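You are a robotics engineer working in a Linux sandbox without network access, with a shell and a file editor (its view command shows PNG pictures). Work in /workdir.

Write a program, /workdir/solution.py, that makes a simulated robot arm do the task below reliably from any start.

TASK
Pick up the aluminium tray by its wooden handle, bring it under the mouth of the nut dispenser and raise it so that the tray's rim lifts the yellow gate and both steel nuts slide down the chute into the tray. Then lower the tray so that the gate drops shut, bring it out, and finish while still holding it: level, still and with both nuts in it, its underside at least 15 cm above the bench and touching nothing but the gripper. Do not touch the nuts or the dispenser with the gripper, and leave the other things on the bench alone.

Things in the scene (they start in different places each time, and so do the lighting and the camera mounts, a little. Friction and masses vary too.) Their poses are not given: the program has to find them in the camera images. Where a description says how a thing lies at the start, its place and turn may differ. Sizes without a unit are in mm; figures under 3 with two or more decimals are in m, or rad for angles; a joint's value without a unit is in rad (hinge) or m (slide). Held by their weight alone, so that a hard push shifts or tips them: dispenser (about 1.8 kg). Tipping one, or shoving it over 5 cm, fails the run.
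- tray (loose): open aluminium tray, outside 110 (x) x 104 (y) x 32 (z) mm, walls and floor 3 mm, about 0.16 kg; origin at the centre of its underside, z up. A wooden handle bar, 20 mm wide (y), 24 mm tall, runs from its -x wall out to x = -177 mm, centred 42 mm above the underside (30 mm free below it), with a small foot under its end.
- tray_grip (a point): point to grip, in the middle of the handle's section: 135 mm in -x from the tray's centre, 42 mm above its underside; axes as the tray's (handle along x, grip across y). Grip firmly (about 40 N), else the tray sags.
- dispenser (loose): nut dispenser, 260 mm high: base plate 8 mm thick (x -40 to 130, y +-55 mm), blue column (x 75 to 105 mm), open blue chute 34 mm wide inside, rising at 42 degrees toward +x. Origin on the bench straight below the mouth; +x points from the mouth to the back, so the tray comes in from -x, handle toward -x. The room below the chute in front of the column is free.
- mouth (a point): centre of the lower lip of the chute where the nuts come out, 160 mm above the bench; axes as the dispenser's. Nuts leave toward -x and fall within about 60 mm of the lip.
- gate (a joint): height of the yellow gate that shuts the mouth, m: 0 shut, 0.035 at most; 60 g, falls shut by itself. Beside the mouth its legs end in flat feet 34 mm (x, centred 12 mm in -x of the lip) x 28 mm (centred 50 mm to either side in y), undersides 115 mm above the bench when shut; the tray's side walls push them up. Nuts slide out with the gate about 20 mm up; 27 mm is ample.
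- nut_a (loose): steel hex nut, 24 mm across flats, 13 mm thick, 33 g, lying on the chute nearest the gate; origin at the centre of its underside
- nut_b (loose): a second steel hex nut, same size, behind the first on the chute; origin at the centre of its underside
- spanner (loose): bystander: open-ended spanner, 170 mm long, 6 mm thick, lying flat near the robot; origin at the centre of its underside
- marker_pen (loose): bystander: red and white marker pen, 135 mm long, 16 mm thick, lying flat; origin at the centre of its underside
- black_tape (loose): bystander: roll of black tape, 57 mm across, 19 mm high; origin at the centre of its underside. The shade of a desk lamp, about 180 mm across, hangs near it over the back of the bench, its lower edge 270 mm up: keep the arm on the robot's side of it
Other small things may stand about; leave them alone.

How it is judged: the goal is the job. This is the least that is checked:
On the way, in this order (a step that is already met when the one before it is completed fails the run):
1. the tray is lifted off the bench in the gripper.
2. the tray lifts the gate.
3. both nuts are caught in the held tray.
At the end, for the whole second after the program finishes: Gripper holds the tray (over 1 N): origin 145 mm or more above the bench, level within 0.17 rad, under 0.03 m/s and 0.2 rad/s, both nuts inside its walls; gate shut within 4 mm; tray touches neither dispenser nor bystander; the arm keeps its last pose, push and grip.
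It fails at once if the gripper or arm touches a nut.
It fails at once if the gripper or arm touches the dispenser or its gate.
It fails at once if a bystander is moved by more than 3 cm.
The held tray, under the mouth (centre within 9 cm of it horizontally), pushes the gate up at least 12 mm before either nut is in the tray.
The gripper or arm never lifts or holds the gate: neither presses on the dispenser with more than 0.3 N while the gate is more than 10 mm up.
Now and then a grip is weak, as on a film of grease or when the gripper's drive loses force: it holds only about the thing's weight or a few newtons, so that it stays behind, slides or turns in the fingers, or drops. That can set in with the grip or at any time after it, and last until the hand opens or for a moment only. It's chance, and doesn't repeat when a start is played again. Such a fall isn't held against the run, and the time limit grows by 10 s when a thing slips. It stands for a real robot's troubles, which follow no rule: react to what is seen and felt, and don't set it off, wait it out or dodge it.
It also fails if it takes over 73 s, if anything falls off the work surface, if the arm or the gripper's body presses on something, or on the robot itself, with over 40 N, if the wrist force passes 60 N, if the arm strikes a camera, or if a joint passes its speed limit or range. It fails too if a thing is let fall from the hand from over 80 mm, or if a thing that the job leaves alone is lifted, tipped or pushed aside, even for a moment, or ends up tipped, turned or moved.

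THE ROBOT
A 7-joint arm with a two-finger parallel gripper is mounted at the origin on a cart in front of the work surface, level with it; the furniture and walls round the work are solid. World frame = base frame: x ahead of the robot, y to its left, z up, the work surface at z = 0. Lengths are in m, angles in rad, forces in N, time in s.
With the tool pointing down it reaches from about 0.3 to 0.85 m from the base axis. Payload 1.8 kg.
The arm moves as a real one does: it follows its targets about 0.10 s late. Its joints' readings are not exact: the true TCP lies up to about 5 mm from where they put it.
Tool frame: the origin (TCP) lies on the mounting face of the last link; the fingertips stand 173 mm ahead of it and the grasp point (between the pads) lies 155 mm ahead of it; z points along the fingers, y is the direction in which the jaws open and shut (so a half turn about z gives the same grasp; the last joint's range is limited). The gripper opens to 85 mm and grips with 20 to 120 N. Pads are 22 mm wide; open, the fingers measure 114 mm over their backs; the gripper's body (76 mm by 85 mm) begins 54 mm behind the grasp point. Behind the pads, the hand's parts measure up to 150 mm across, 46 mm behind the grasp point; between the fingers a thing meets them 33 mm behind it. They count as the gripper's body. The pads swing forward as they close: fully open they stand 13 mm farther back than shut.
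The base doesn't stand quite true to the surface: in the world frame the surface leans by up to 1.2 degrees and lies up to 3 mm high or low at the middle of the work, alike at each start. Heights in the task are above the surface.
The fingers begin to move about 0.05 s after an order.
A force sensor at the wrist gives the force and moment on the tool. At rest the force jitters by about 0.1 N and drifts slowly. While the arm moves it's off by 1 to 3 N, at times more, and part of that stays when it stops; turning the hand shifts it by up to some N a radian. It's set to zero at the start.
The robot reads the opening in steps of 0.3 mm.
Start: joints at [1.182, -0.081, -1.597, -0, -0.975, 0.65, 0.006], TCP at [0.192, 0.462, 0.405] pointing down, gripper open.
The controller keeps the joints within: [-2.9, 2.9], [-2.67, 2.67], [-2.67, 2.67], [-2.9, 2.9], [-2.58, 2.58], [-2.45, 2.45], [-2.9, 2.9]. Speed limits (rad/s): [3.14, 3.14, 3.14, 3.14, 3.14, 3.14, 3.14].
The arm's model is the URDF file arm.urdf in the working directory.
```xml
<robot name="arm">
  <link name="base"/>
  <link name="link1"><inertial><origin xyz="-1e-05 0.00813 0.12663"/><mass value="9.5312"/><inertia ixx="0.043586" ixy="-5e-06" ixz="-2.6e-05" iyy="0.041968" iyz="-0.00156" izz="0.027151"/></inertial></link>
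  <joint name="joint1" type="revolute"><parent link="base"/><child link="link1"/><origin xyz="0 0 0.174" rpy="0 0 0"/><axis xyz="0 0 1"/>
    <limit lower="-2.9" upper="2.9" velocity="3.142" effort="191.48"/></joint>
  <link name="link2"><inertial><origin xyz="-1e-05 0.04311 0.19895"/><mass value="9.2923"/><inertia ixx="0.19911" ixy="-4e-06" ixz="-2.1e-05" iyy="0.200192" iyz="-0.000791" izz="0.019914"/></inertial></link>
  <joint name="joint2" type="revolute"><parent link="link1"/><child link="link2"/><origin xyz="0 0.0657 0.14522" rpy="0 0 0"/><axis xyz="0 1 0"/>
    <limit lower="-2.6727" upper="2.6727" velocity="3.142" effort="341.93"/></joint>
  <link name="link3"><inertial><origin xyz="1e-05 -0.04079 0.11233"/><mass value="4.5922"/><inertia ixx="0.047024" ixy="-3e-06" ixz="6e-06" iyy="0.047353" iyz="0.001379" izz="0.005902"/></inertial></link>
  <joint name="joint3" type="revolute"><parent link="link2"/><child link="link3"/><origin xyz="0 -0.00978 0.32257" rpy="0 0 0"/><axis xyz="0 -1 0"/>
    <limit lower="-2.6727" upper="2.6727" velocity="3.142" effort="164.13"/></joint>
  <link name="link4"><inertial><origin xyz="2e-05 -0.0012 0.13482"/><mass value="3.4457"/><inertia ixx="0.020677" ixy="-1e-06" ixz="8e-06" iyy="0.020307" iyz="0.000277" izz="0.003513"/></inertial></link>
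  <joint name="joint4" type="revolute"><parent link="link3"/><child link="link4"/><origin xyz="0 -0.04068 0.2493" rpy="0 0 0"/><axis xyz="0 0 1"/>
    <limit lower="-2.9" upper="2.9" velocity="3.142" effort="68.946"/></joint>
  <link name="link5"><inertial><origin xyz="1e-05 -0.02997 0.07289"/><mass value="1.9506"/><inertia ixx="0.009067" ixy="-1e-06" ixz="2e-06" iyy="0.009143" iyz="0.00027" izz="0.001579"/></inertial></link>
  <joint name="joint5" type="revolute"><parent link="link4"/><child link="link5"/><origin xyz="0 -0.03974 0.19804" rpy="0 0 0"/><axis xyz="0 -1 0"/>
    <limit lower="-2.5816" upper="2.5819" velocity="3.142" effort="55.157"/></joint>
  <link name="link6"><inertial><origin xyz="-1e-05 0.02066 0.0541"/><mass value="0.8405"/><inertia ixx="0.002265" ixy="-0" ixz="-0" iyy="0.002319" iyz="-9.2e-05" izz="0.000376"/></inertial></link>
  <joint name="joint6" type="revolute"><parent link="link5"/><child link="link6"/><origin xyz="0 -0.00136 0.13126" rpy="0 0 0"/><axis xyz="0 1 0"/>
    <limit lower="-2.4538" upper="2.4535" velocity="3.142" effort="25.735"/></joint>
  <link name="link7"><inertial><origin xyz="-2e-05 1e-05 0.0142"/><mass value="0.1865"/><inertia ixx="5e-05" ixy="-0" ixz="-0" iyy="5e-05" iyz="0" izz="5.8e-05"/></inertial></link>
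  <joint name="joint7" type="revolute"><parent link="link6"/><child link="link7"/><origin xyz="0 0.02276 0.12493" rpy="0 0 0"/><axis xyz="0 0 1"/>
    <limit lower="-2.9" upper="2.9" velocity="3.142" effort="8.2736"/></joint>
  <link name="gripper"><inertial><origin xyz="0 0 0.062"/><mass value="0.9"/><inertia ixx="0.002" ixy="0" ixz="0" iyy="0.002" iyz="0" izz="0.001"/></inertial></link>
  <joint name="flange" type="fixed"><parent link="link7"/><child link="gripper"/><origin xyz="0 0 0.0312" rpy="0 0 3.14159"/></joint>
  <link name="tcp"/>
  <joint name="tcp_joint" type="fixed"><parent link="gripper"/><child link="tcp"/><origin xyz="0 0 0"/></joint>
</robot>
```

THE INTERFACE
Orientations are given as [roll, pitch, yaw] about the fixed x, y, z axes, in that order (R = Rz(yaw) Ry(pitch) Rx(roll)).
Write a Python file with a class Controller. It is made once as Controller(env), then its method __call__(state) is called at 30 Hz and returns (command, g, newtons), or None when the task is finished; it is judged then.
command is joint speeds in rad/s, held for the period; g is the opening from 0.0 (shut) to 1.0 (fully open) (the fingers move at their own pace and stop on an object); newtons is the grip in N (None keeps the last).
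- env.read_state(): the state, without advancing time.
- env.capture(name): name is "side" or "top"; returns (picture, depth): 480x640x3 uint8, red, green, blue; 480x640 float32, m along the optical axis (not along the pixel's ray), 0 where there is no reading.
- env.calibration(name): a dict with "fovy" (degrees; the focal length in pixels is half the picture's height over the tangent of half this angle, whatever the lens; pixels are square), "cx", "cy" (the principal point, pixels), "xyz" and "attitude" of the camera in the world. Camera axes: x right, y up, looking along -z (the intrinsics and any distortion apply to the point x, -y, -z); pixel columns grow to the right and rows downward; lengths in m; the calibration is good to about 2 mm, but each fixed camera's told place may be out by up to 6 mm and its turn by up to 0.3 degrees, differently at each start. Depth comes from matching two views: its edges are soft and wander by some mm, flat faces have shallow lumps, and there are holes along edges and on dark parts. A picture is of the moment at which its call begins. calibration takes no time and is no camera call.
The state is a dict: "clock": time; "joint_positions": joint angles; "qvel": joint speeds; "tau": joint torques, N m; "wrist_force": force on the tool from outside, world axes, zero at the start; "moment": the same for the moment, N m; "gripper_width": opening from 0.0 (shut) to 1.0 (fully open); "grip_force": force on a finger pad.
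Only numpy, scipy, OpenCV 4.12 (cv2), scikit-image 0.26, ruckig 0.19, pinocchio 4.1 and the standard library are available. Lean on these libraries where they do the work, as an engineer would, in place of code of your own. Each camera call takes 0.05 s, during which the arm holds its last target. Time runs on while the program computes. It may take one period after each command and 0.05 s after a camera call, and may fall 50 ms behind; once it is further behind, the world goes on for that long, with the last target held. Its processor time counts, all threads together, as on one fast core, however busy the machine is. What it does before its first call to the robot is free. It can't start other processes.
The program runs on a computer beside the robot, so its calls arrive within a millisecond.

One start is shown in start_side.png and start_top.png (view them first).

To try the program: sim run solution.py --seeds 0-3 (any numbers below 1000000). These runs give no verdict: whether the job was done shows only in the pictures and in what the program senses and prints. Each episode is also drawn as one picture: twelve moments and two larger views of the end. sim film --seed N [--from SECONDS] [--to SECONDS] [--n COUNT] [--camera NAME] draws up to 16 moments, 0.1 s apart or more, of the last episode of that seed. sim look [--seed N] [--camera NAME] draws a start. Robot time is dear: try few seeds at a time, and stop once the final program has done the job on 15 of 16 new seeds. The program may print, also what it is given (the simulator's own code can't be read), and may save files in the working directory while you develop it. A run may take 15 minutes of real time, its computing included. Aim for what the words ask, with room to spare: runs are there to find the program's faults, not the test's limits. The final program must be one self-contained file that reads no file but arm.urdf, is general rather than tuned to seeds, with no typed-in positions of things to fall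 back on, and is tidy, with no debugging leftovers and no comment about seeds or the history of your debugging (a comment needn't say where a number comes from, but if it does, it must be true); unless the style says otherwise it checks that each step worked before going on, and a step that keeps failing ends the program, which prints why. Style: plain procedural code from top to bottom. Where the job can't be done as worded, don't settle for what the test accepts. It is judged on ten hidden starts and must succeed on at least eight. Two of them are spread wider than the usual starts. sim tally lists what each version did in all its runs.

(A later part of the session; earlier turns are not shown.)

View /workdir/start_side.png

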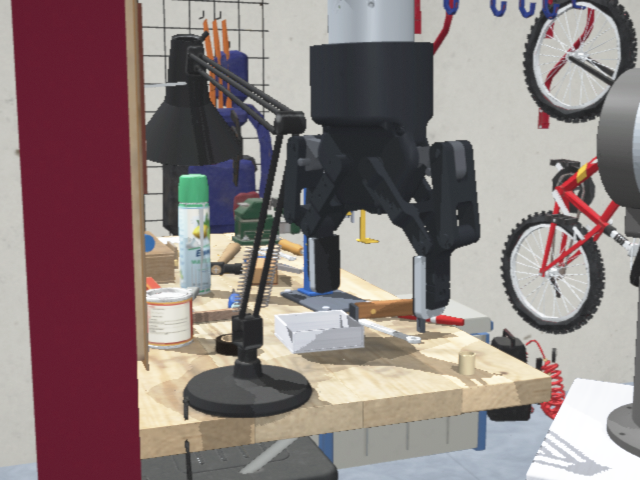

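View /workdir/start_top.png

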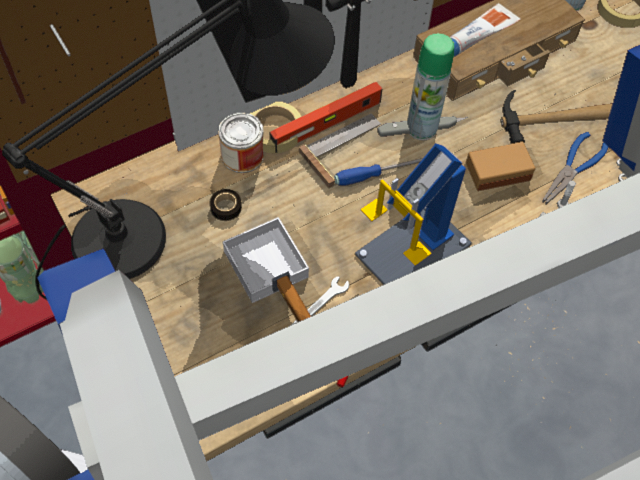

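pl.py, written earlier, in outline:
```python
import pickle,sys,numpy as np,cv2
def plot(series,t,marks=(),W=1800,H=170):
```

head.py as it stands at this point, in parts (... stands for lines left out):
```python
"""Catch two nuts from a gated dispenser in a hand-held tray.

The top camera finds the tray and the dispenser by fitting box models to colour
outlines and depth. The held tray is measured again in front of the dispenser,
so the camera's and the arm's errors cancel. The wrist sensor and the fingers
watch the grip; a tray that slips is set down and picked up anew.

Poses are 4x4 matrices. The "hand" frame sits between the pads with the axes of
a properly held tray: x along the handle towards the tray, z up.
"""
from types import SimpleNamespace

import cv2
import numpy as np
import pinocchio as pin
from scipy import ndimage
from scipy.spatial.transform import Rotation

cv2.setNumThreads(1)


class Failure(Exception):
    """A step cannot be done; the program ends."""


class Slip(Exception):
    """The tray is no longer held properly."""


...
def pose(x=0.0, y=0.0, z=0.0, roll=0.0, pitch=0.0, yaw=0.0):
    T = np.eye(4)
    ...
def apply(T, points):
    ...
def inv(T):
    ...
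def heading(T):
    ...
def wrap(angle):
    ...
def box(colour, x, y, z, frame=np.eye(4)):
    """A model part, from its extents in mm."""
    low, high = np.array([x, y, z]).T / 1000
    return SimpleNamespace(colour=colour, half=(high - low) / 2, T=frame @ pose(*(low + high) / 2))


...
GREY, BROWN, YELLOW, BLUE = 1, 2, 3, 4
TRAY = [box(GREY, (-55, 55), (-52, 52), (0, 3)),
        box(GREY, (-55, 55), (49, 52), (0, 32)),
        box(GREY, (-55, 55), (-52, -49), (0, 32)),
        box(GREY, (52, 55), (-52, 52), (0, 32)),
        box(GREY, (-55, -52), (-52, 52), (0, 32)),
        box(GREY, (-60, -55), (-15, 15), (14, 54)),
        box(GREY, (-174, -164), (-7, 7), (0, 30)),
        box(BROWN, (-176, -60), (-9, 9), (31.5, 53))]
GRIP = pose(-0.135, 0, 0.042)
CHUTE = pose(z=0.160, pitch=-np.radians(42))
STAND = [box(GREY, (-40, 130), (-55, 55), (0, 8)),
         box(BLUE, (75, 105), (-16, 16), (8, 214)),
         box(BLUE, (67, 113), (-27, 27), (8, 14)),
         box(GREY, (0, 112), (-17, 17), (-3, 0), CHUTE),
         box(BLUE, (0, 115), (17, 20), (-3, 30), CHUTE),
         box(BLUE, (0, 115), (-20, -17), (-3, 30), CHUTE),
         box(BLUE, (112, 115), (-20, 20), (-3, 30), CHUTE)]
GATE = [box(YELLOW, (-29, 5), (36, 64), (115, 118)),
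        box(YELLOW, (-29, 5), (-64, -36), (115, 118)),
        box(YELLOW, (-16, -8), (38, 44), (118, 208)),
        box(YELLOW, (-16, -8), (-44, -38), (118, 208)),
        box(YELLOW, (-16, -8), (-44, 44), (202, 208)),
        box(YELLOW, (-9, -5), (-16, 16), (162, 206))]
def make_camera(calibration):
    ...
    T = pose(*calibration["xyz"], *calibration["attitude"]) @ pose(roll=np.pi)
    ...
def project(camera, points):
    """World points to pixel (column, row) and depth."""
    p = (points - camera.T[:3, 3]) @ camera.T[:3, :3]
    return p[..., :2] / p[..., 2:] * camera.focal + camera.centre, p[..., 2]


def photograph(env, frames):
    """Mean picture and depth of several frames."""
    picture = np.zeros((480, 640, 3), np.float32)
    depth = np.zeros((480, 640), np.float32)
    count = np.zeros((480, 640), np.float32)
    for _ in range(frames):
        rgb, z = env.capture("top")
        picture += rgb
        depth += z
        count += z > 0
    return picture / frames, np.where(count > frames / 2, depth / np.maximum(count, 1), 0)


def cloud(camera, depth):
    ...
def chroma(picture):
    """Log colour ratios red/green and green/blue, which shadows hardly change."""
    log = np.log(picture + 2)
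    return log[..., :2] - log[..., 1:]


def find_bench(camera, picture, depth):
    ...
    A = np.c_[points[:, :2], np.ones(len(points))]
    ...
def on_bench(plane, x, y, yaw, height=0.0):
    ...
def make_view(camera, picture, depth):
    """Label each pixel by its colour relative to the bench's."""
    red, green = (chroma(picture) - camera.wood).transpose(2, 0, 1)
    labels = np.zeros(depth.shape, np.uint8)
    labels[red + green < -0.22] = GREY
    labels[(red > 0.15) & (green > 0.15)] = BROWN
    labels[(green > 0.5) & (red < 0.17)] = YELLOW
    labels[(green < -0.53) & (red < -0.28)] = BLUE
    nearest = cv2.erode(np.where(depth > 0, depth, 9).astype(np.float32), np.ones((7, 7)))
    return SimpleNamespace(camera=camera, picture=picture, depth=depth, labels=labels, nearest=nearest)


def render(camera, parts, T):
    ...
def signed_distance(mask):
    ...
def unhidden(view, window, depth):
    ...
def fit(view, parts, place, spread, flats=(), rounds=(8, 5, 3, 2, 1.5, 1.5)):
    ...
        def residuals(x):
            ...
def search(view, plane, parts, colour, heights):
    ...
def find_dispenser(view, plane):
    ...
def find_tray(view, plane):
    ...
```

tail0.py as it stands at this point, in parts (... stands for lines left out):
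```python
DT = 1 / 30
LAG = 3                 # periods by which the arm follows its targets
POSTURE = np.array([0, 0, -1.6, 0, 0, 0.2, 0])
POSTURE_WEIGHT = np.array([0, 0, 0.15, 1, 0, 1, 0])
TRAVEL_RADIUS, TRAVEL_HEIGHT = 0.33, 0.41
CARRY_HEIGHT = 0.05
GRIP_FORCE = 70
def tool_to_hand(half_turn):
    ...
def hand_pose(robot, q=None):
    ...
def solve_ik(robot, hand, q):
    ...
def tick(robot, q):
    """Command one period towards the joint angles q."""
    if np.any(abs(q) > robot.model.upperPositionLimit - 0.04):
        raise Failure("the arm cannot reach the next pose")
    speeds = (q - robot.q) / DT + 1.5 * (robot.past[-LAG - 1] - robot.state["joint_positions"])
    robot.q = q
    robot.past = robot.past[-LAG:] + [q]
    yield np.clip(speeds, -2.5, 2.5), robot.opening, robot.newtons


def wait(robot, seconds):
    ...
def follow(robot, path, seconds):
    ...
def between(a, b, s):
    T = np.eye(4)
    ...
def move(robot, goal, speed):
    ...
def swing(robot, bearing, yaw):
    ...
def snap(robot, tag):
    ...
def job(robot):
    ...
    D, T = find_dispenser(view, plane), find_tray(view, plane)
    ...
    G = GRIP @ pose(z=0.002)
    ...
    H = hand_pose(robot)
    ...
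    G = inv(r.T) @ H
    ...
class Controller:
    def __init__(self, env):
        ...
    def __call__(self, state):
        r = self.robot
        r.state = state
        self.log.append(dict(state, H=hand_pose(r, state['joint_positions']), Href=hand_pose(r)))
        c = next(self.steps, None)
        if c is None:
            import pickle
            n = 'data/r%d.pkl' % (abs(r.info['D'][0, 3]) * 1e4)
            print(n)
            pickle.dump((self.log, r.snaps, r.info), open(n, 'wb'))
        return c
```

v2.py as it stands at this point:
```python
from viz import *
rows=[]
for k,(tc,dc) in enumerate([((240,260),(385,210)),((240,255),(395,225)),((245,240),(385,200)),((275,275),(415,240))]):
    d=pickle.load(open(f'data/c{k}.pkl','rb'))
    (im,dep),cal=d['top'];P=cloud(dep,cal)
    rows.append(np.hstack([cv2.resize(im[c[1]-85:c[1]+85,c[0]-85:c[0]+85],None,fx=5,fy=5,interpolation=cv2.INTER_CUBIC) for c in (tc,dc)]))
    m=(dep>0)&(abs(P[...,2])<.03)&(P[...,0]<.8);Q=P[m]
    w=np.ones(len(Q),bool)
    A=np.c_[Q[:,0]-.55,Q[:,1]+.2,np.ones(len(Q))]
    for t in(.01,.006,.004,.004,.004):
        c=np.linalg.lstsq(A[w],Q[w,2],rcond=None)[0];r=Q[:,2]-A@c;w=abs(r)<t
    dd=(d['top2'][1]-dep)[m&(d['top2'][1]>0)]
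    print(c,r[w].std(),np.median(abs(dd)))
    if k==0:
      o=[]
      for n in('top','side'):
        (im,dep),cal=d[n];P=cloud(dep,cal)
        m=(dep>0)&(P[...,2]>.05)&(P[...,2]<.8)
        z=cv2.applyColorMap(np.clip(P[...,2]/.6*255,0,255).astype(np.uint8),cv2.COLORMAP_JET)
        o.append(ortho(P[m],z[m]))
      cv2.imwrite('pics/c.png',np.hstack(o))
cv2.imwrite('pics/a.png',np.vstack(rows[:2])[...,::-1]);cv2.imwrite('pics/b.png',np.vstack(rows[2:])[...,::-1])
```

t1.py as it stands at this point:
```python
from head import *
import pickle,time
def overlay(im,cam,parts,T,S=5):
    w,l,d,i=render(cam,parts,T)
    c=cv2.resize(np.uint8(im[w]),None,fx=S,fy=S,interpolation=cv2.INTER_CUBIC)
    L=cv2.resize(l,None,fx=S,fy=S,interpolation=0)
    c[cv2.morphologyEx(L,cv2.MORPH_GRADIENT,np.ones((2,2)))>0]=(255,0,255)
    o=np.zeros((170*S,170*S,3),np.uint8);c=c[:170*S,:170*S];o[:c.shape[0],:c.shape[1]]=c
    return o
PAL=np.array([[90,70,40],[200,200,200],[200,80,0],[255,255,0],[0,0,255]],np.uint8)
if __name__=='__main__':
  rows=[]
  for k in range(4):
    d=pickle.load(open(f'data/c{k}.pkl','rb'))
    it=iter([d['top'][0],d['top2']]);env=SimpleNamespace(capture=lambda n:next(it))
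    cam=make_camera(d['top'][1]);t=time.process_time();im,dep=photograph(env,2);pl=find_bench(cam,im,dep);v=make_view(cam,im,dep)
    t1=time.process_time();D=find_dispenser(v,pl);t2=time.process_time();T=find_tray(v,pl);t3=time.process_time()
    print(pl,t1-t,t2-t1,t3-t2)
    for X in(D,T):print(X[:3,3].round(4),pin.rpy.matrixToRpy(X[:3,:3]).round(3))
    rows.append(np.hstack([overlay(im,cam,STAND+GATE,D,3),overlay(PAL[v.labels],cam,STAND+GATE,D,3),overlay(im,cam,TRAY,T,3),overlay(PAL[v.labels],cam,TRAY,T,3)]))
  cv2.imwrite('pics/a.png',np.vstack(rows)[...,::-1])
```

```bash
cd /workdir; cat > solution.py <<'E'
"""Catch two nuts from a gated dispenser in a hand-held tray.

The tray and the dispenser are found by fitting box models to colour outlines
and depth. The held tray is measured again in front of the dispenser, so that
the errors of the cameras and the arm cancel. The wrist sensor weighs the nuts
and watches the grip; a tray that slips is set down and picked up anew.

Poses are 4x4 matrices. The "hand" frame sits between the pads and has the axes
of a properly held tray: x along the handle towards the tray, z up. Functions
that take robot time are generators which yield one command per period.
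"""
from collections import deque
from types import SimpleNamespace

import cv2
import numpy as np
import pinocchio as pin
from scipy import ndimage

cv2.setNumThreads(1)

DT = 1 / 30
LAG = 4                     # periods by which the arm trails its targets
TRAVEL_RADIUS = 0.33        # the empty hand swings close to the base and high, clear of the lamp
TRAVEL_HEIGHT = 0.41
CARRY_HEIGHT = 0.05         # heights of the tray's underside above the bench
READY_HEIGHT = 0.068
FINAL_HEIGHT = 0.175
TOUCH_HEIGHT = 0.083        # here the rim meets the feet of the shut gate
GATE_LIFT = 0.028
OUTSIDE_X = -0.115          # the tray's centre in the dispenser's frame
UNDER_X = -0.03
GRIP_FORCE = 70
OPENING = 0.7
NUT_WEIGHT = 0.033 * 9.81
NUT_LEVER = 0.125           # typical distance from the pads to a caught nut
MAX_GRIPS = 5
MAX_RAISES = 3


class Failure(Exception):
    """A step cannot be done; the program ends."""


class Slip(Exception):
    """The tray is not held properly."""


# ---------------------------------------------------------------- geometry

def pose(x=0.0, y=0.0, z=0.0, roll=0.0, pitch=0.0, yaw=0.0):
    T = np.eye(4)
    T[:3, :3] = pin.rpy.rpyToMatrix(roll, pitch, yaw)
    T[:3, 3] = x, y, z
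    return T


def apply(T, points):
    return points @ T[:3, :3].T + T[:3, 3]


def inv(T):
    return np.linalg.inv(T)


def heading(T):
    return np.arctan2(T[1, 0], T[0, 0])


def bearing(T):
    return np.arctan2(T[1, 3], T[0, 3])


def wrap(angle):
    return (angle + np.pi) % (2 * np.pi) - np.pi


def between(a, b, s):
    T = np.eye(4)
    T[:3, :3] = a[:3, :3] @ pin.exp3(s * pin.log3(a[:3, :3].T @ b[:3, :3]))
    T[:3, 3] = a[:3, 3] + s * (b[:3, 3] - a[:3, 3])
    return T


def height_of(plane, points):
    """Height above the bench, whose plane is z = plane . (x, y, 1)."""
    return points[..., 2] - points[..., :2] @ plane[:2] - plane[2]


def on_bench(plane, x, y, yaw, height=0.0):
    """The pose of a thing that is level with the bench."""
    return pose(x, y, plane @ [x, y, 1] + height, plane[1], -plane[0]) @ pose(yaw=yaw)


# ---------------------------------------------------------------- models

def box(colour, x, y, z, frame=np.eye(4)):
    """A model part, from its extents in mm."""
    low, high = np.array([x, y, z]).T / 1000
    return SimpleNamespace(colour=colour, half=(high - low) / 2, T=frame @ pose(*(low + high) / 2))


def placed(parts, T):
    return [SimpleNamespace(colour=part.colour, half=part.half, T=T @ part.T) for part in parts]


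def distance_to(parts, T, points):
    """Each point's distance from a model, negative inside."""
    gaps = np.array([abs(apply(inv(T @ part.T), points)) - part.half for part in parts])
    return (np.linalg.norm(np.maximum(gaps, 0), axis=2) + np.minimum(gaps.max(2), 0)).min(0)


def scatter(parts, count):
    """Points spread through a model's parts."""
    rng = np.random.default_rng(0)
    area = np.array([np.prod(np.sort(part.half)[1:]) for part in parts])
    return np.array([apply(parts[i].T, rng.uniform(-1, 1, 3) * parts[i].half)
                     for i in rng.choice(len(parts), count, p=area / area.sum())])


PLAIN, GREY, BROWN, YELLOW, BLUE = range(5)     # PLAIN parts only hide what lies behind them

TRAY = [box(GREY, (-55, 55), (-52, 52), (0, 3)),
        box(GREY, (-55, 55), (49, 52), (0, 32)),
        box(GREY, (-55, 55), (-52, -49), (0, 32)),
        box(GREY, (52, 55), (-52, 52), (0, 32)),
        box(GREY, (-55, -52), (-52, 52), (0, 32)),
        box(GREY, (-60, -55), (-15, 15), (14, 54)),
        box(GREY, (-174, -164), (-7, 7), (0, 30)),
        box(BROWN, (-176, -60), (-9.5, 9.5), (31, 53.5))]
GRIP = pose(-0.135, 0, 0.044)       # the hand in the tray's frame

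CHUTE = pose(z=0.160, pitch=-np.radians(42))
STAND = [box(GREY, (-40, 130), (-55, 55), (0, 8)),
         box(BLUE, (75, 105), (-16, 16), (8, 214)),
         box(BLUE, (67, 113), (-27, 27), (8, 14)),
         box(GREY, (0, 112), (-17, 17), (-3, 0), CHUTE),
         box(BLUE, (0, 115), (17, 20), (-3, 30), CHUTE),
         box(BLUE, (0, 115), (-20, -17), (-3, 30), CHUTE),
         box(BLUE, (112, 115), (-20, 20), (-3, 30), CHUTE)]
GATE = [box(YELLOW, (-29, 5), (36, 64), (115, 118)),
        box(YELLOW, (-29, 5), (-64, -36), (115, 118)),
        box(YELLOW, (-16, -8), (38, 44), (118, 208)),
        box(YELLOW, (-16, -8), (-44, -38), (118, 208)),
        box(YELLOW, (-16, -8), (-44, 44), (202, 208)),
        box(YELLOW, (-9, -5), (-16, 16), (162, 206))]
DISPENSER = STAND + GATE

FINGERS = [box(PLAIN, (-15, 15), (10, 28), (-22, 60)),
           box(PLAIN, (-15, 15), (-28, -10), (-22, 60))]
HAND = [box(PLAIN, (-14, 14), (-45, 45), (-18, 30)),
        box(PLAIN, (-38, 38), (-75, 75), (30, 155)),
        box(PLAIN, (-48, 48), (-48, 48), (155, 420))]


# ---------------------------------------------------------------- pictures

def make_camera(env, name):
    """A camera with x right, y down, z forward, and one ray per pixel."""
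    calibration = env.calibration(name)
    focal = 240 / np.tan(np.radians(calibration["fovy"]) / 2)
    centre = np.array([calibration["cx"], calibration["cy"]])
    rows, cols = np.mgrid[:480, :640]
    rays = np.dstack([(cols - centre[0]) / focal, (rows - centre[1]) / focal, np.ones((480, 640))])
    T = pose(*calibration["xyz"], *calibration["attitude"]) @ pose(roll=np.pi)
    return SimpleNamespace(name=name, T=T, focal=focal, centre=centre, rays=np.float32(rays), wood=None)


def project(camera, points):
    """World points to pixel (column, row) and depth."""
    p = (points - camera.T[:3, 3]) @ camera.T[:3, :3]
    return p[..., :2] / p[..., 2:] * camera.focal + camera.centre, p[..., 2]


def cloud(camera, depth):
    return apply(camera.T, camera.rays * depth[..., None])


def photograph(env, camera, frames):
    """Mean picture and depth of several frames."""
    picture = np.zeros((480, 640, 3), np.float32)
    depth = np.zeros((480, 640), np.float32)
    count = np.zeros((480, 640), np.float32)
    for _ in range(frames):
        rgb, z = env.capture(camera.name)
        picture += rgb
        depth += z
        count += z > 0
    return picture / frames, np.where(count > frames / 2, depth / np.maximum(count, 1), 0)


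def chroma(picture):
    """Log colour ratios red/green and green/blue, which shadows hardly change."""
    log = np.log(picture + 2)
    return log[..., :2] - log[..., 1:]


def find_bench(camera, picture, depth):
    """Fit the bench's plane and note the colour of its wood.

    The bench's height is known better than the camera's, so the camera is
    shifted to put the middle of the bench at z = 0.
    """
    points = cloud(camera, depth)[::3, ::3]
    near = (depth[::3, ::3] > 0) & (abs(points[..., 2]) < 0.035) & (np.linalg.norm(points, axis=2) < 0.9)
    points, colours = points[near], chroma(picture[::3, ::3])[near]
    if len(points) < 500:
        raise Failure(f"the {camera.name} camera does not see the bench")
    plane = np.array([0, 0, np.median(points[:, 2])])
    for band in (0.012, 0.007, 0.004, 0.003, 0.003):
        flat = abs(height_of(plane, points)) < band
        plane = np.linalg.lstsq(np.c_[points[flat, :2], np.ones(flat.sum())], points[flat, 2], rcond=None)[0]
    offset = points[flat, 2].mean()
    camera.T[2, 3] -= offset
    camera.wood = np.median(colours[flat], axis=0)
    return plane - [0, 0, offset]


def make_view(camera, picture, depth):
    """Label each pixel by its colour relative to the bench's."""
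    red, green = (chroma(picture) - camera.wood).transpose(2, 0, 1)
    labels = np.zeros(depth.shape, np.uint8)
    labels[red + green < -0.22] = GREY
    labels[(red > 0.15) & (green > 0.15)] = BROWN
    labels[(green > 0.5) & (red < 0.17)] = YELLOW
    labels[(green < -0.53) & (red < -0.28)] = BLUE
    nearest = cv2.erode(np.float32(np.where(depth > 0, depth, 9)), np.ones((7, 7)))
    return SimpleNamespace(camera=camera, depth=depth, labels=labels, nearest=nearest)


def look(robot):
    return [make_view(camera, *photograph(robot.env, camera, 2)) for camera in robot.cameras]


# ---------------------------------------------------------------- model fitting

def render(camera, parts, T):
    """Ray-cast a model: the image window, and in it colour labels, depth and part numbers."""
    signs = np.array([[x, y, z] for x in (-1, 1) for y in (-1, 1) for z in (-1, 1)])
    corners = [project(camera, apply(T @ part.T, signs * part.half))[0] for part in parts]
    low = np.clip(np.min(corners, axis=(0, 1)).astype(int) - 14, 0, [630, 470])
    high = np.clip(np.max(corners, axis=(0, 1)).astype(int) + 15, low + 10, [640, 480])
    window = np.s_[low[1]:high[1], low[0]:high[0]]
    rays = camera.rays[window]
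    depth = np.full(rays.shape[:2], 9, np.float32)
    labels = np.zeros(rays.shape[:2], np.uint8)
    numbers = np.zeros(rays.shape[:2], np.uint8)
    for number, (part, pixels) in enumerate(zip(parts, corners), 1):
        a = np.maximum(pixels.min(0).astype(int) - low, 0)
        b = np.maximum(pixels.max(0).astype(int) + 2 - low, 0)
        patch = np.s_[a[1]:b[1], a[0]:b[0]]
        eye = inv(T @ part.T) @ camera.T
        direction = rays[patch] @ eye[:3, :3].T + 1e-12
        middle, reach = -eye[:3, 3] / direction, part.half / abs(direction)
        enter, leave = (middle - reach).max(-1), (middle + reach).min(-1)
        hit = (enter < leave) & (enter < depth[patch])
        depth[patch][hit], labels[patch][hit], numbers[patch][hit] = enter[hit], part.colour, number
    return window, labels, depth, numbers


def signed_distance(mask):
    """Pixels from a mask's outline, negative inside."""
    inside, outside = (cv2.distanceTransform(np.uint8(m), cv2.DIST_L2, 5) for m in (mask, ~mask))
    return np.clip(np.where(mask, 0.5 - inside, outside - 0.5), -50, 50)


def compare(view, parts, T):
    """Set what a view should show of a model against what it does show.

    Returns a function from poses near T to residuals (outlines in pixels, depth
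    in units of 4 mm), and per colour the counts of pixels in sight and of those
    among them that agree with the model.
    """
    camera = view.camera
    window, labels, depth, numbers = render(camera, parts, T)
    corner = np.array([window[1].start, window[0].start])
    measured, observed = view.depth[window], view.labels[window]
    seen = (labels > 0) & (view.nearest[window] > cv2.erode(depth, np.ones((11, 11))) - 0.03)
    local = apply(inv(T) @ camera.T, camera.rays[window] * depth[..., None])
    cross = cv2.getStructuringElement(cv2.MORPH_CROSS, (3, 3))
    outlines = []
    for colour in np.unique(labels[seen]):
        beside = cv2.erode(np.where(labels == colour, 99, depth), cross)
        edge = (labels == colour) & seen & (beside < 99) & (beside > depth - 0.004)
        outlines.append((local[edge], signed_distance(observed == colour)))
    flat = cv2.morphologyEx(numbers, cv2.MORPH_GRADIENT, np.ones((9, 9))) == 0
    flat &= seen & (measured > 0)
    flat_points, flat_depth = local[flat][::12], measured[flat][::12]

    def residuals(T):
        r = [ndimage.map_coordinates(field, (project(camera, apply(T, points))[0] - corner).T[::-1],
                                     order=1, mode="nearest") + 0.5 for points, field in outlines]
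        return np.concatenate(r + [(project(camera, apply(T, flat_points))[1] - flat_depth) / 0.004])

    agree = seen & (observed == labels) & (view.nearest[window] < depth + 0.03)
    return residuals, np.array([np.bincount(labels[m], minlength=5) for m in (seen, agree)])


def agreement(comparisons):
    """The share of the model in sight that is as expected, averaged over its colours."""
    seen, agree = sum(counts for _, counts in comparisons)
    return np.mean(agree[seen > 30] / seen[seen > 30]) if seen.sum() > 150 else 0.0


def fit(views, parts, place, spread, starts=None):
    """Fit the parameters of place(parameters) -> pose to the views.

    spread is how far each parameter is expected to lie from the best of the
    starts. Returns the parameters, the pose and the agreement.
    """
    def compare_all(x):
        return [compare(view, parts, place(x)) for view in views]

    spread = np.array(spread, float)
    start = np.zeros(len(spread))
    if starts is not None:
        start = np.array(max(starts, key=lambda x: agreement(compare_all(x))), float)
    x = start
    for outlier in (9, 5, 3, 2, 1.5):
        comparisons = compare_all(x)

        def residuals(x):
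            T = place(x)
            return np.concatenate([function(T) for function, _ in comparisons])

        for _ in range(4):
            r = residuals(x)
            J = np.stack([(residuals(x + d) - r) / 0.05 for d in np.diag(spread) * 0.05], 1)
            weighted = J.T * 0.3 * np.maximum(1 - (r / outlier) ** 2, 0) ** 2
            x = x - spread * np.linalg.solve(weighted @ J + np.eye(len(x)), weighted @ r + (x - start) / spread)
    return x, place(x), agreement(compare_all(x))


def search(views, plane, parts, colour, heights):
    """Rough poses of a model standing on the bench, best first.

    Every heading is tried around each patch that has the given colour and lies
    within the given heights.
    """
    samples = {c: scatter([part for part in parts if part.colour == c], 40) for c in {p.colour for p in parts}}
    steps = np.arange(-0.048, 0.049, 0.008)
    shifts = np.array([[x, y, 0] for x in steps for y in steps])
    middles, maps = [], []
    for view in views:
        points = cloud(view.camera, view.depth)
        height = height_of(plane, points)
        mask = (view.labels == colour) & (view.depth > 0) & (height > heights[0]) & (height < heights[1])
        mask &= np.linalg.norm(points, axis=2) < 0.95
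        count, patches = cv2.connectedComponents(cv2.dilate(np.uint8(mask), np.ones((9, 9))))
        sizes = np.bincount(patches[mask], minlength=count)
        middles += [np.median(points[mask & (patches == k)], axis=0) for k in np.argsort(-sizes)[:3] if sizes[k] > 25]
        maps.append({c: cv2.GaussianBlur(np.float32(view.labels == c), (0, 0), 2.5) for c in samples})

    def scores(T):
        total = 1.0
        for c, points in samples.items():
            hits, sight = 0.0, 4.0
            for view, blurred in zip(views, maps):
                pixels, depth = project(view.camera, apply(T, points) + shifts[:, None])
                cols, rows = np.clip(pixels + 0.5, 0, [639, 479]).astype(int).transpose(2, 0, 1)
                gap = view.nearest[rows, cols] - depth
                hits = hits + (blurred[c][rows, cols] * (gap > -0.12) * (gap < 0.03)).sum(1)
                sight = sight + np.where(gap > -0.12, 1, 0.25).sum(1)
            total = total * (hits / sight + 0.05)
        return total

    found = []
    for middle in middles:
        yaws = np.radians(np.arange(-180, 180, 7.5))
        spots = [middle - apply(pose(yaw=yaw), samples[colour].mean(0)) for yaw in yaws]
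        table = np.array([scores(on_bench(plane, *spot[:2], yaw)) for spot, yaw in zip(spots, yaws)])
        i, k = np.unravel_index(table.argmax(), table.shape)
        found.append((table[i, k], on_bench(plane, *(spots[i] + shifts[k])[:2], yaws[i])))
    return [T for _, T in sorted(found, key=lambda item: -item[0])]


def fit_standing(views, parts, guess):
    _, T, match = fit(views, parts, lambda p: guess @ pose(p[0], p[1], yaw=p[2]), (0.015, 0.015, 0.15))
    return T, match


def find_dispenser(views, plane):
    for guess in search(views, plane, DISPENSER, YELLOW, (0.09, 0.23))[:2]:
        T, match = fit_standing(views, DISPENSER, guess)
        if match > 0.65:
            return T
    return None


def fit_lying_tray(views, guess):
    """The tray's pose near a guess: flat on the bench, or partly on something low."""
    flat, flat_match = fit_standing(views, TRAY, guess)
    _, tilted, tilted_match = fit(views, TRAY, lambda p: flat @ pose(*p), (0.01, 0.01, 0.008, 0.05, 0.06, 0.1))
    T, match = (tilted, tilted_match) if tilted_match > flat_match + 0.03 else (flat, flat_match)
    return T if match > 0.78 else None


def find_tray(views, plane):
    for guess in search(views, plane, TRAY, BROWN, (0.025, 0.085))[:2]:
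        T = fit_lying_tray(views, guess)
        if T is not None:
            return T
    return None


def find_obstacles(view, plane, tray, dispenser):
    """Points on everything tall enough to be in the way, the tray left out."""
    smooth = cv2.morphologyEx(view.depth, cv2.MORPH_GRADIENT, np.ones((5, 5))) < 0.025
    points = cloud(view.camera, view.depth)[smooth & (view.depth > 0)]
    points = points[(height_of(plane, points) > 0.025) & (points[:, 2] < 0.6)]
    points = np.unique(np.round(points[::3] / 0.008), axis=0) * 0.008
    points = points[np.linalg.norm((points - (tray[:3, 3] + dispenser[:3, 3]) / 2)[:, :2], axis=1) < 0.45]
    keep = (distance_to(TRAY, tray, points) > 0.025) & (distance_to(DISPENSER, dispenser, points) > 0.05)
    return np.vstack([points[keep], apply(dispenser, scatter(GATE, 150)), apply(dispenser, scatter(STAND[1:], 250))])


def measure_gate(robot, views):
    """How far the gate is up."""
    (lift,), _, match = fit(views, GATE, lambda p: robot.dispenser @ pose(z=p[0]), (0.006,),
                            starts=np.arange(0, 0.036, 0.007)[:, None])
    return lift if match > 0.5 else None


def measure_grip(robot, views):
    """Update where the hand is in the tray's frame; a tray well out of place has slipped."""
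    hand = hand_pose(robot, robot.state["joint_positions"])
    x, tray, match = fit(views, TRAY + placed(FINGERS, GRIP),
                         lambda p: hand @ pose(*p[:3], pitch=p[3]) @ inv(robot.grip), (0.007, 0.007, 0.004, 0.04),
                         starts=[(0, 0, 0, pitch) for pitch in (0, 0.08, 0.16, 0.24)])
    grip = inv(tray) @ hand
    if match < 0.65 or abs(grip[0, 2]) > 0.13:
        raise Slip("the tray has turned or slid in the fingers")
    robot.grip = grip


# ---------------------------------------------------------------- arm

POSTURE = np.array([0, 0, -1.6, 0, 0, 0.2, 0])
POSTURE_WEIGHT = np.array([0, 0, 0.15, 1, 0, 1, 0])


def tool_to_hand(robot):
    return pose(z=0.155, roll=np.pi, yaw=np.pi * robot.half_turn)


def hand_pose(robot, q=None):
    """The hand's pose at the joint angles q, by default the commanded ones."""
    pin.framesForwardKinematics(robot.model, robot.data, robot.q if q is None else q)
    return robot.data.oMf[robot.tcp].homogeneous @ tool_to_hand(robot)


def solve_ik(robot, hand):
    """Joint angles next to the commanded ones; the spare freedom drifts towards POSTURE."""
    goal, q = hand @ inv(tool_to_hand(robot)), robot.q
    for iteration in range(4):
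        J = pin.computeFrameJacobian(robot.model, robot.data, q, robot.tcp, pin.LOCAL_WORLD_ALIGNED)
        pin.framesForwardKinematics(robot.model, robot.data, q)
        now = robot.data.oMf[robot.tcp]
        error = np.r_[goal[:3, 3] - now.translation, pin.log3(goal[:3, :3] @ now.rotation.T)]
        inverse = J.T @ inv(J @ J.T + 1e-5 * np.eye(6))
        if iteration == 0:
            drift = (np.eye(7) - inverse @ J) @ (POSTURE_WEIGHT * (POSTURE - q))
            q = q + drift * min(0.04, 6 * np.linalg.norm(error))
        q = q + inverse @ error
    if np.any(abs(q) > robot.model.upperPositionLimit - 0.04) or np.max(abs(q - robot.q)) > 2.5 * DT:
        raise Failure("the next pose is out of the arm's reach")
    return q


def load(robot, periods):
    """Mean force and moment on the hand over the last periods, in the hand's axes."""
    force, moment = np.mean(list(robot.wrenches)[-periods:], axis=0) - robot.empty_wrench
    axes = hand_pose(robot)[:3, :3]
    return force @ axes, moment @ axes


def check_grip(robot):
    if robot.state["gripper_width"] < 0.15:
        raise Slip("the fingers are empty")
    if robot.state["grip_force"] < 0.3 * GRIP_FORCE:
        raise Slip("the grip has lost its force")
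    if load(robot, 6)[1][1] < 0.3 * robot.tray_moment:
        raise Slip("the hand no longer bears the tray's weight")


def tick(robot, q):
    """Command one period towards the joint angles q."""
    speeds = (q - robot.q) / DT + 1.5 * (robot.past[0] - robot.state["joint_positions"])
    robot.q = q
    robot.past.append(q)
    yield np.clip(speeds, -2.7, 2.7), robot.opening, robot.newtons
    robot.wrenches.append([robot.state["wrist_force"], robot.state["moment"]])
    if robot.carrying:
        check_grip(robot)


def wait(robot, seconds):
    for _ in range(round(seconds / DT)):
        yield from tick(robot, robot.q)


def follow(robot, path, seconds, limit=12.0):
    """Follow path(0..1) -> hand pose smoothly. Returns False if stopped by a force over the limit."""
    steps = round(seconds / DT)
    for s in np.arange(1, steps + 1) / steps:
        yield from tick(robot, solve_ik(robot, path(s ** 3 * (10 - 15 * s + 6 * s * s))))
        if np.linalg.norm(load(robot, 2)[0]) > limit:
            return False
    return True


def span(a, b):
    """The length of a move, with turning counted at the tray's distance from the hand."""
    change = inv(a) @ b
    return np.hypot(np.linalg.norm(change[:3, 3]), 0.17 * np.linalg.norm(pin.log3(change[:3, :3])))


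def try_move(robot, goal, speed, limit):
    start = hand_pose(robot)
    return (yield from follow(robot, lambda s: between(start, goal, s), 0.35 + span(start, goal) / speed, limit))


def move(robot, goal, speed):
    if not (yield from try_move(robot, goal, speed, 20.0)):
        raise Failure("the arm ran into something")


def wrist_angle(robot, hand):
    """About where the last joint stands with the upright hand at a pose."""
    now = hand_pose(robot)
    return wrap(robot.q[6] + bearing(hand) - bearing(now) - heading(hand) + heading(now))


def retract(robot):
    """Raise the empty hand clear of the bench and draw it in towards the base."""
    hand = hand_pose(robot)
    if hand[2, 3] < 0.2:
        yield from move(robot, pose(*hand[:2, 3], 0.27, yaw=heading(hand)), 0.22)
    turn = heading(hand) - bearing(hand)
    yield from move(robot, pose(yaw=bearing(hand)) @ pose(TRAVEL_RADIUS, 0, TRAVEL_HEIGHT, yaw=turn), 0.25)


def swing(robot, sweep, turn):
    """Swing the retracted hand about the base, turning the last joint meanwhile."""
    start = hand_pose(robot)
    if not (yield from follow(robot, lambda s: pose(yaw=s * sweep) @ start @ pose(yaw=-s * turn),
                              0.4 + max(abs(sweep), abs(turn)) / 0.9, 20.0)):
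        raise Failure("the arm ran into something")


def tray_goal(robot, x, height):
    """The hand's pose that puts the tray on the dispenser's centre line."""
    return robot.dispenser @ pose(x, 0, height) @ robot.grip


def clearance(robot, parts, hand):
    return distance_to(parts, hand, robot.obstacles).min()


# ---------------------------------------------------------------- steps of the job

def survey(robot):
    """Find the bench, the dispenser and the tray, and bring the two cameras into agreement."""
    top, side = robot.cameras
    for _ in range(3):
        shot = photograph(robot.env, top, 4)
        robot.plane = find_bench(top, *shot)
        view = make_view(top, *shot)
        robot.dispenser, tray = find_dispenser([view], robot.plane), find_tray([view], robot.plane)
        if robot.dispenser is not None and tray is not None:
            break
    else:
        raise Failure("cannot find the " + ("dispenser" if robot.dispenser is None else "tray"))
    robot.obstacles = find_obstacles(view, robot.plane, tray, robot.dispenser)

    yield from retract(robot)
    yield from wait(robot, 0.2)
    shot = photograph(robot.env, side, 4)
    find_bench(side, *shot)
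    scene = placed(DISPENSER, robot.dispenser) + placed(TRAY, tray)
    shift, _, match = fit([make_view(side, *shot)], scene, lambda p: pose(*p), (0.01, 0.01, 0.004),
                          starts=[side.T[:3, 0] * offset for offset in (-0.016, -0.008, 0, 0.008, 0.016)])
    if match < 0.5:
        raise Failure("the two cameras disagree about the scene")
    side.T[:3, 3] -= shift
    return tray


def grip_pose(robot, tray):
    """The level hand at the handle, nearer the tray only if it would be cramped."""
    for shift in (0.0, 0.02, 0.04):
        point = apply(tray, GRIP[:3, 3] + [shift, 0, 0])
        hand = on_bench(robot.plane, *point[:2], heading(tray), max(height_of(robot.plane, point), GRIP[2, 3]))
        if clearance(robot, HAND, hand) > 0.015:
            return hand
    raise Failure("there is no room for the hand at the handle")


def reach_over(robot, tray):
    """Bring the retracted hand above the handle, turned so that the last joint stays in range."""
    hand = grip_pose(robot, tray)
    at_tray = wrist_angle(robot, hand)
    at_dispenser = wrist_angle(robot, robot.dispenser @ pose(OUTSIDE_X) @ GRIP)
    if abs(wrap(at_tray + wrap(at_dispenser - at_tray) / 2)) > np.pi / 2:
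        robot.half_turn = not robot.half_turn
    robot.opening = OPENING
    yield from swing(robot, bearing(hand) - bearing(hand_pose(robot)), wrist_angle(robot, hand) - robot.q[6])
    yield from move(robot, hand @ pose(z=0.22), 0.25)


def pick_up(robot, tray):
    """Grip the handle and lift the tray off the bench."""
    hand = grip_pose(robot, tray)
    robot.grip = inv(tray) @ hand
    if not (yield from try_move(robot, hand, 0.16, 10.0)):
        raise Slip("the fingers struck something on the way to the handle")
    yield from wait(robot, 0.4)
    robot.empty_wrench = np.mean(list(robot.wrenches)[-6:], axis=0)
    robot.newtons = GRIP_FORCE
    for robot.opening in np.r_[np.linspace(OPENING, 0.15, 18), np.zeros(9)]:
        yield from tick(robot, robot.q)
    if not 0.15 < robot.state["gripper_width"] < 0.32:
        raise Slip("the fingers did not close on the handle")
    yield from move(robot, on_bench(robot.plane, *tray[:2, 3], heading(tray), CARRY_HEIGHT) @ robot.grip, 0.1)
    yield from wait(robot, 0.4)
    robot.tray_moment = load(robot, 6)[1][1]
    if robot.tray_moment < 0.055:
        raise Slip("the tray did not come up with the hand")
    robot.carrying = True


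def carry_to_dispenser(robot):
    """Take the tray to the front of the dispenser along the roomiest of a few curves."""
    start, goal = hand_pose(robot), tray_goal(robot, OUTSIDE_X, CARRY_HEIGHT)
    parts = HAND + placed([box(PLAIN, (-177, 55), (-12, 12), (0, 54)), box(PLAIN, (-60, 55), (-52, 52), (0, 32))],
                          inv(robot.grip))

    def curve(bulge):
        return lambda s: pose(*bulge * 4 * s * (1 - s)) @ between(start, goal, s)

    def room(bulge):
        return np.array([clearance(robot, parts, curve(bulge)(s)) for s in np.linspace(0.1, 1, 10)])

    best = np.zeros(2)
    if room(best).min() < 0.03:
        bulges = [best] + [size * np.array([np.cos(a), np.sin(a)]) for size in (0.04, 0.08)
                           for a in np.arange(8) * np.pi / 4]
        best = min(bulges, key=lambda b: np.maximum(0.03 - room(b), 0).sum() + 0.05 * np.linalg.norm(b))
        if room(best).min() < 0:
            raise Failure("there is no clear way to the dispenser")
    if not (yield from follow(robot, curve(best), 0.35 + (span(start, goal) + np.linalg.norm(best)) / 0.15)):
        raise Slip("the tray struck something")
    yield from wait(robot, 0.3)


def weigh(robot):
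    """The hand's load at rest, in nuts, from the force and the moment."""
    yield from wait(robot, 0.7)
    force, moment = load(robot, 12)
    return (0.3 * -force[2] + 0.7 * moment[1] / NUT_LEVER) / NUT_WEIGHT


def lift_gate(robot):
    """Raise the tray until the gate is seen to be well open, and let the nuts run out."""
    height = TOUCH_HEIGHT + GATE_LIFT
    for _ in range(3):
        unhindered = yield from try_move(robot, tray_goal(robot, UNDER_X, height), 0.04, 8.0)
        yield from wait(robot, 0.3)
        lift = measure_gate(robot, look(robot))
        if not unhindered or lift is None or not 0.008 < lift < GATE_LIFT - 0.003:
            break
        height += GATE_LIFT - lift
    yield from wait(robot, 0.4)


def catch_nuts(robot):
    """Go in, lift the gate, lower it and come out. Returns what is still wrong, or None."""
    yield from move(robot, tray_goal(robot, UNDER_X, READY_HEIGHT), 0.1)
    if robot.empty_weight is None:
        robot.empty_weight = yield from weigh(robot)
    yield from lift_gate(robot)
    yield from move(robot, tray_goal(robot, UNDER_X, READY_HEIGHT), 0.07)
    nuts = (yield from weigh(robot)) - robot.empty_weight
    yield from move(robot, tray_goal(robot, OUTSIDE_X, CARRY_HEIGHT), 0.1)
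    yield from wait(robot, 0.2)
    views = look(robot)
    lift = measure_gate(robot, views)
    robot.caught = nuts > 1.4 and lift is not None and lift < 0.004
    measure_grip(robot, views)
    if nuts <= 1.4:
        return f"the tray gained the weight of only {nuts:.1f} nuts"
    return None if robot.caught else "the gate is not seen to be shut"


def present(robot):
    """Hold the tray high and level in front of the dispenser."""
    for _ in range(3):
        goal = tray_goal(robot, OUTSIDE_X, FINAL_HEIGHT)
        yield from move(robot, goal, 0.12)
        yield from wait(robot, 0.3)
        measure_grip(robot, look(robot))
        if span(goal, tray_goal(robot, OUTSIDE_X, FINAL_HEIGHT)) < 0.01:
            yield from wait(robot, 0.2)
            return
    raise Slip("the tray keeps sagging")


def set_down(robot):
    """Lower whatever is still in the fingers onto the bench and let go."""
    robot.carrying = False
    yield from wait(robot, 0.2)
    hand = hand_pose(robot)
    if robot.state["gripper_width"] > 0.15 and robot.opening == 0:
        low = on_bench(robot.plane, *hand[:2, 3], heading(hand), GRIP[2, 3])
        if not (yield from try_move(robot, low, 0.08, 4.0)):
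            robot.newtons = 20
            yield from try_move(robot, low, 0.04, 10.0)
        yield from wait(robot, 0.2)
    robot.opening = OPENING
    yield from wait(robot, 0.6)


def find_tray_again(robot):
    """Find the tray after letting go, and leave the hand around or above its handle."""
    hand = hand_pose(robot)
    tray = fit_lying_tray(look(robot), on_bench(robot.plane, *(hand @ inv(robot.grip))[:2, 3], heading(hand)))
    if tray is not None:
        offset = inv(hand) @ tray @ GRIP
        if np.hypot(*offset[:2, 3]) < 0.018 and abs(heading(offset)) < 0.2:
            return tray
    yield from retract(robot)
    yield from swing(robot, 0.2 - bearing(hand_pose(robot)), 0.0)
    yield from wait(robot, 0.2)
    for _ in range(3):
        views = look(robot)
        tray = find_tray(views, robot.plane)
        if tray is not None:
            break
    else:
        raise Failure("cannot find the tray lying upright after the slip")
    dispenser, match = fit_standing(views, DISPENSER, robot.dispenser)
    if match > 0.65:
        robot.dispenser = dispenser
    yield from reach_over(robot, tray)
    return tray


def do_job(robot):
    tray = yield from survey(robot)
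    yield from reach_over(robot, tray)
    raises, problem = 0, None
    for grips in range(1, MAX_GRIPS + 1):
        try:
            yield from pick_up(robot, tray)
            yield from carry_to_dispenser(robot)
            measure_grip(robot, look(robot))
            while not robot.caught and raises < MAX_RAISES:
                problem = yield from catch_nuts(robot)
                raises += 1
                if problem:
                    print(f"After lifting the gate, {problem}.")
            yield from present(robot)
        except Slip as slip:
            print(f"Grip {grips} failed at {robot.state['clock']:.1f} s: {slip}.")
            yield from set_down(robot)
            if grips < MAX_GRIPS:
                tray = yield from find_tray_again(robot)
        else:
            if not robot.caught:
                raise Failure(f"after {raises} tries {problem}")
            print("Done: the tray is held up with the nuts in it and the gate is shut.")
            return
    raise Failure(f"the tray slipped in each of {MAX_GRIPS} grips")


def run(robot):
    try:
        yield from do_job(robot)
    except Failure as failure:
        print(f"Stopped: {failure}.")


class Controller:
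    def __init__(self, env):
        model = pin.buildModelFromUrdf("arm.urdf")
        q = np.array(env.read_state()["joint_positions"])
        self.robot = SimpleNamespace(
            env=env, cameras=[make_camera(env, "top"), make_camera(env, "side")], state=None,
            model=model, data=model.createData(), tcp=model.getFrameId("tcp"),
            q=q, past=deque([q], LAG + 1), half_turn=False, opening=1.0, newtons=GRIP_FORCE,
            wrenches=deque(maxlen=30), empty_wrench=np.zeros((2, 3)),
            plane=None, dispenser=None, obstacles=None,
            grip=GRIP, carrying=False, tray_moment=None, empty_weight=None, caught=False)
        self.steps = run(self.robot)

    def __call__(self, state):
        self.robot.state = state
        return next(self.steps, None)
E
cat > devtail.py <<'E'

# ---- development logging
import pickle, os
_C=Controller; _fit=fit; _ph=photograph; _weigh=weigh; _obs=find_obstacles
LOG=[]; SHOTS=[]; FITS=[]; RB=[]
def photograph(env,cam,n):
    p,d=_ph(env,cam,n); r=RB[0]
    SHOTS.append((cam.name,r.state['clock'],p.astype(np.uint8),d,hand_pose(r,r.state['joint_positions']),r.grip.copy())); return p,d
def fit(views,parts,place,spread,starts=None):
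    o=_fit(views,parts,place,spread,starts)
    import sys
    n=sys._getframe(1).f_code.co_name
    if n!='fit_lying_tray' or 1: print('  %.1f %s'%(RB[0].state['clock'],n),(o[0]*1e3).round(1),'%.2f'%o[2])
    FITS.append((n,len(SHOTS),parts,o[1],[v.camera.name for v in views])); return o
def weigh(r):
    w=yield from _weigh(r); f,m=load(r,12); print('  weigh %.2f Fz %.2f My %.3f Fx %.2f'%(w,f[2],m[1],f[0])); return w
FAULT=None
class Controller(_C):
    def __init__(s,env):
        _C.__init__(s,env); RB.append(s.robot); s.n=0; s.t0=None
    def __call__(s,st):
        r=s.robot
        LOG.append(dict(st,H=hand_pose(r,st['joint_positions']),Href=hand_pose(r)))
        c=_C.__call__(s,st)
        if c is not None and FAULT:
            if s.t0 is None and FAULT[0](r): s.t0=st['clock']; print('  INJECT',s.t0)
            if s.t0 is not None and s.n<FAULT[1]: s.n+=1; c=(c[0],FAULT[2],20)
        if c is None:
            n='data/r%d.pkl'%(abs(r.cameras[0].T[0,3])*1e5); print(n,'D',r.dispenser[:2,3].round(3),round(heading(r.dispenser),2),'M',r.tray_moment)
            pickle.dump((LOG,SHOTS,FITS,r.cameras,r.plane,r.dispenser,r.obstacles),open(n,'wb'))
        return c
E
cat > ov.py <<'E'
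import sys,pickle
from solution import *
from pl import logplot
def overlay(im,cam,parts,T,S=2,W=230):
    w,l,d,i=render(cam,parts,T)
    L=np.zeros((480,640),np.uint8);L[w]=l
    cy=int(np.clip((w[0].start+w[0].stop)//2-W//2+15,0,480-W+30));cx=int(np.clip((w[1].start+w[1].stop)//2-W//2,0,640-W))
    s=np.s_[cy:cy+W-30,cx:cx+W]
    c=cv2.resize(np.uint8(im[s]),None,fx=S,fy=S,interpolation=cv2.INTER_CUBIC)
    L=cv2.resize(L[s],None,fx=S,fy=S,interpolation=0)
    c[cv2.morphologyEx(L,cv2.MORPH_GRADIENT,np.ones((2,2)))>0]=(255,0,255)
    return c
if __name__=='__main__':
  tiles=[];P=[]
  for n in sys.argv[1:]:
    LOG,SHOTS,FITS,cams,plane,D,obs=pickle.load(open(n,'rb'))
    P.append(logplot(LOG,[('',s[1]) for s in SHOTS],7))
    for name,k,parts,T,vs in FITS:
        if k==1 and name!='fit_standing': continue
        for v in vs:
            sh=[s for s in SHOTS[:k] if s[0]==v][-1]
            t=overlay(sh[2],cams[v=='side'],parts,np.eye(4) if name=='survey' else T)
            tiles.append(cv2.putText(t,f'{name} {sh[1]:.1f}',(5,15),0,.5,(0,255,0)))
  while len(tiles)%4: tiles.append(tiles[0]*0)
  cv2.imwrite('pics/b.png',np.vstack([np.hstack(tiles[i:i+4]) for i in range(0,len(tiles),4)])[...,::-1]);cv2.imwrite('pics/a.png',np.vstack(P))
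E
cat solution.py devtail.py > dev.py; sim run dev.py --seeds 4-6
```

```text
seed 4: ran (26.22 s, 0.85 s of it while the program computed)
  peaks (forces smoothed over 0.04 s; joint_speed as a share of its limit): {'wrist_N': 8.46, 'joint_speed': 0.42}
  printed:
      0.0 fit_standing [  1.7   1.5 -38.2] 0.87
      0.0 fit_standing [-2.5  0.7 15.8] 0.93
      0.0 fit_lying_tray [-0.1 -0.5 -1.5 10.2  6.4 -1.4] 0.93
      2.1 survey [10.  -3.9 -1.2] 0.53
      13.7 measure_grip [  1.  -11.    0.4  21.9] 0.73
      weigh 4.00 Fz -1.35 My 0.159 Fx -0.49
      17.6 measure_gate [19.6] 0.74
      18.6 measure_gate [28.3] 0.70
      weigh 5.79 Fz -1.95 My 0.230 Fx -0.40
      22.5 measure_gate [-1.5] 0.68
      22.5 measure_grip [ 0.5  2.5 -0.6 42.1] 0.75
      24.5 measure_grip [ 1.   0.1  0.8 -0.2] 0.74
    Done: the tray is held up with the nuts in it and the gate is shut.
    data/r10824.pkl D [ 0.592 -0.325] -0.82 M 0.11276315707483155
seed 5: ran (17.95 s, 2.22 s of it while the program computed)
  peaks (forces smoothed over 0.04 s; joint_speed as a share of its limit): {'wrist_N': 4.49, 'joint_speed': 0.42}
  printed:
      0.0 fit_standing [  2.7   3.2 -98.8] 0.86
      0.0 fit_standing [ 9.9 -2.  -4.6] 0.94
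      0.0 fit_lying_tray [ 0.5 -0.6 -2.6 -4.7 11.  -4.2] 0.95
      2.0 survey [ 1.3 -0.9  1.1] 0.50
    Grip 1 failed at 9.8 s: the tray did not come up with the hand.
      10.6 fit_standing [-1.5  0.9 -0.8] 0.57
      10.6 fit_lying_tray [-0.2  0.1 -2.2 30.5 12.9 -3.2] 0.57
      14.3 fit_standing [ 2.5  0.7 -4.1] 0.71
      14.3 fit_lying_tray [ 0.6 -0.4 -2.3  2.9 14.9 -3.8] 0.72
      14.3 fit_standing [12.1 -1.4 -3.3] 0.71
      14.3 fit_lying_tray [ 0.  -0.1 -1.9 13.2  9.7 -4.5] 0.72
      14.3 fit_standing [ 1.7 -1.8 -2.9] 0.71
      14.3 fit_lying_tray [ 0.3 -0.3 -1.7  7.2 10.5 -3.7] 0.71
      14.3 fit_standing [ 1.5 -3.4 -4. ] 0.71
      14.3 fit_lying_tray [ 0.2 -0.3 -1.5  6.3  9.  -4.4] 0.71
      14.3 fit_standing [ 2.7  0.  -4.4] 0.71
      14.3 fit_lying_tray [ 0.2 -0.  -2.  17.3  9.4 -3.4] 0.71
      14.3 fit_standing [12.1 -2.  -4.2] 0.71
      14.3 fit_lying_tray [ 0.1 -0.2 -2.   7.3 11.4 -2.1] 0.71
    Stopped: cannot find the tray lying upright after the slip.
    data/r13377.pkl D [ 0.588 -0.327] -0.75 M -0.008209219686439253
seed 6: ran (31.92 s, 0.92 s of it while the program computed)
  peaks (forces smoothed over 0.04 s; joint_speed as a share of its limit): {'wrist_N': 7.82, 'joint_speed': 0.41}
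  printed:
      0.0 fit_standing [ 3.7 -1.2 41.7] 0.65
      0.0 fit_standing [  1.5  -0.1 -25.2] 0.95
      0.0 fit_lying_tray [ 0.6 -0.4 -1.7 -7.2  5.  -1.2] 0.96
      2.0 survey [-6.8  4.3  1.4] 0.73
      12.5 measure_grip [ 1.6 -1.4 -2.8  3. ] 0.78
      weigh 3.38 Fz -1.39 My 0.121 Fx -0.01
      16.4 measure_gate [21.7] 0.56
      17.4 measure_gate [28.3] 0.57
      weigh 4.88 Fz -1.86 My 0.183 Fx 0.26
      21.2 measure_gate [-0.1] 0.48
      21.2 measure_grip [-0.3  0.9  0.1 50.4] 0.79
    After lifting the gate, the gate is not seen to be shut.
      24.5 measure_gate [25.6] 0.59
      weigh 6.13 Fz -2.03 My 0.245 Fx 0.05
      28.2 measure_gate [0.1] 0.52
      28.2 measure_grip [-0.7 -0.  -0.1 -3.1] 0.81
      30.2 measure_grip [1.  0.5 0.5 3.3] 0.79
    Done: the tray is held up with the nuts in it and the gate is shut.
    data/r12599.pkl D [ 0.571 -0.332] -0.35 M 0.10865983759410158
seed 4 drawn, picture: /workdir/pics/film_9_4.png
seed 5 drawn, picture: /workdir/pics/film_9_5.png
seed 6 drawn, picture: /workdir/pics/film_9_6.png
3 run
```

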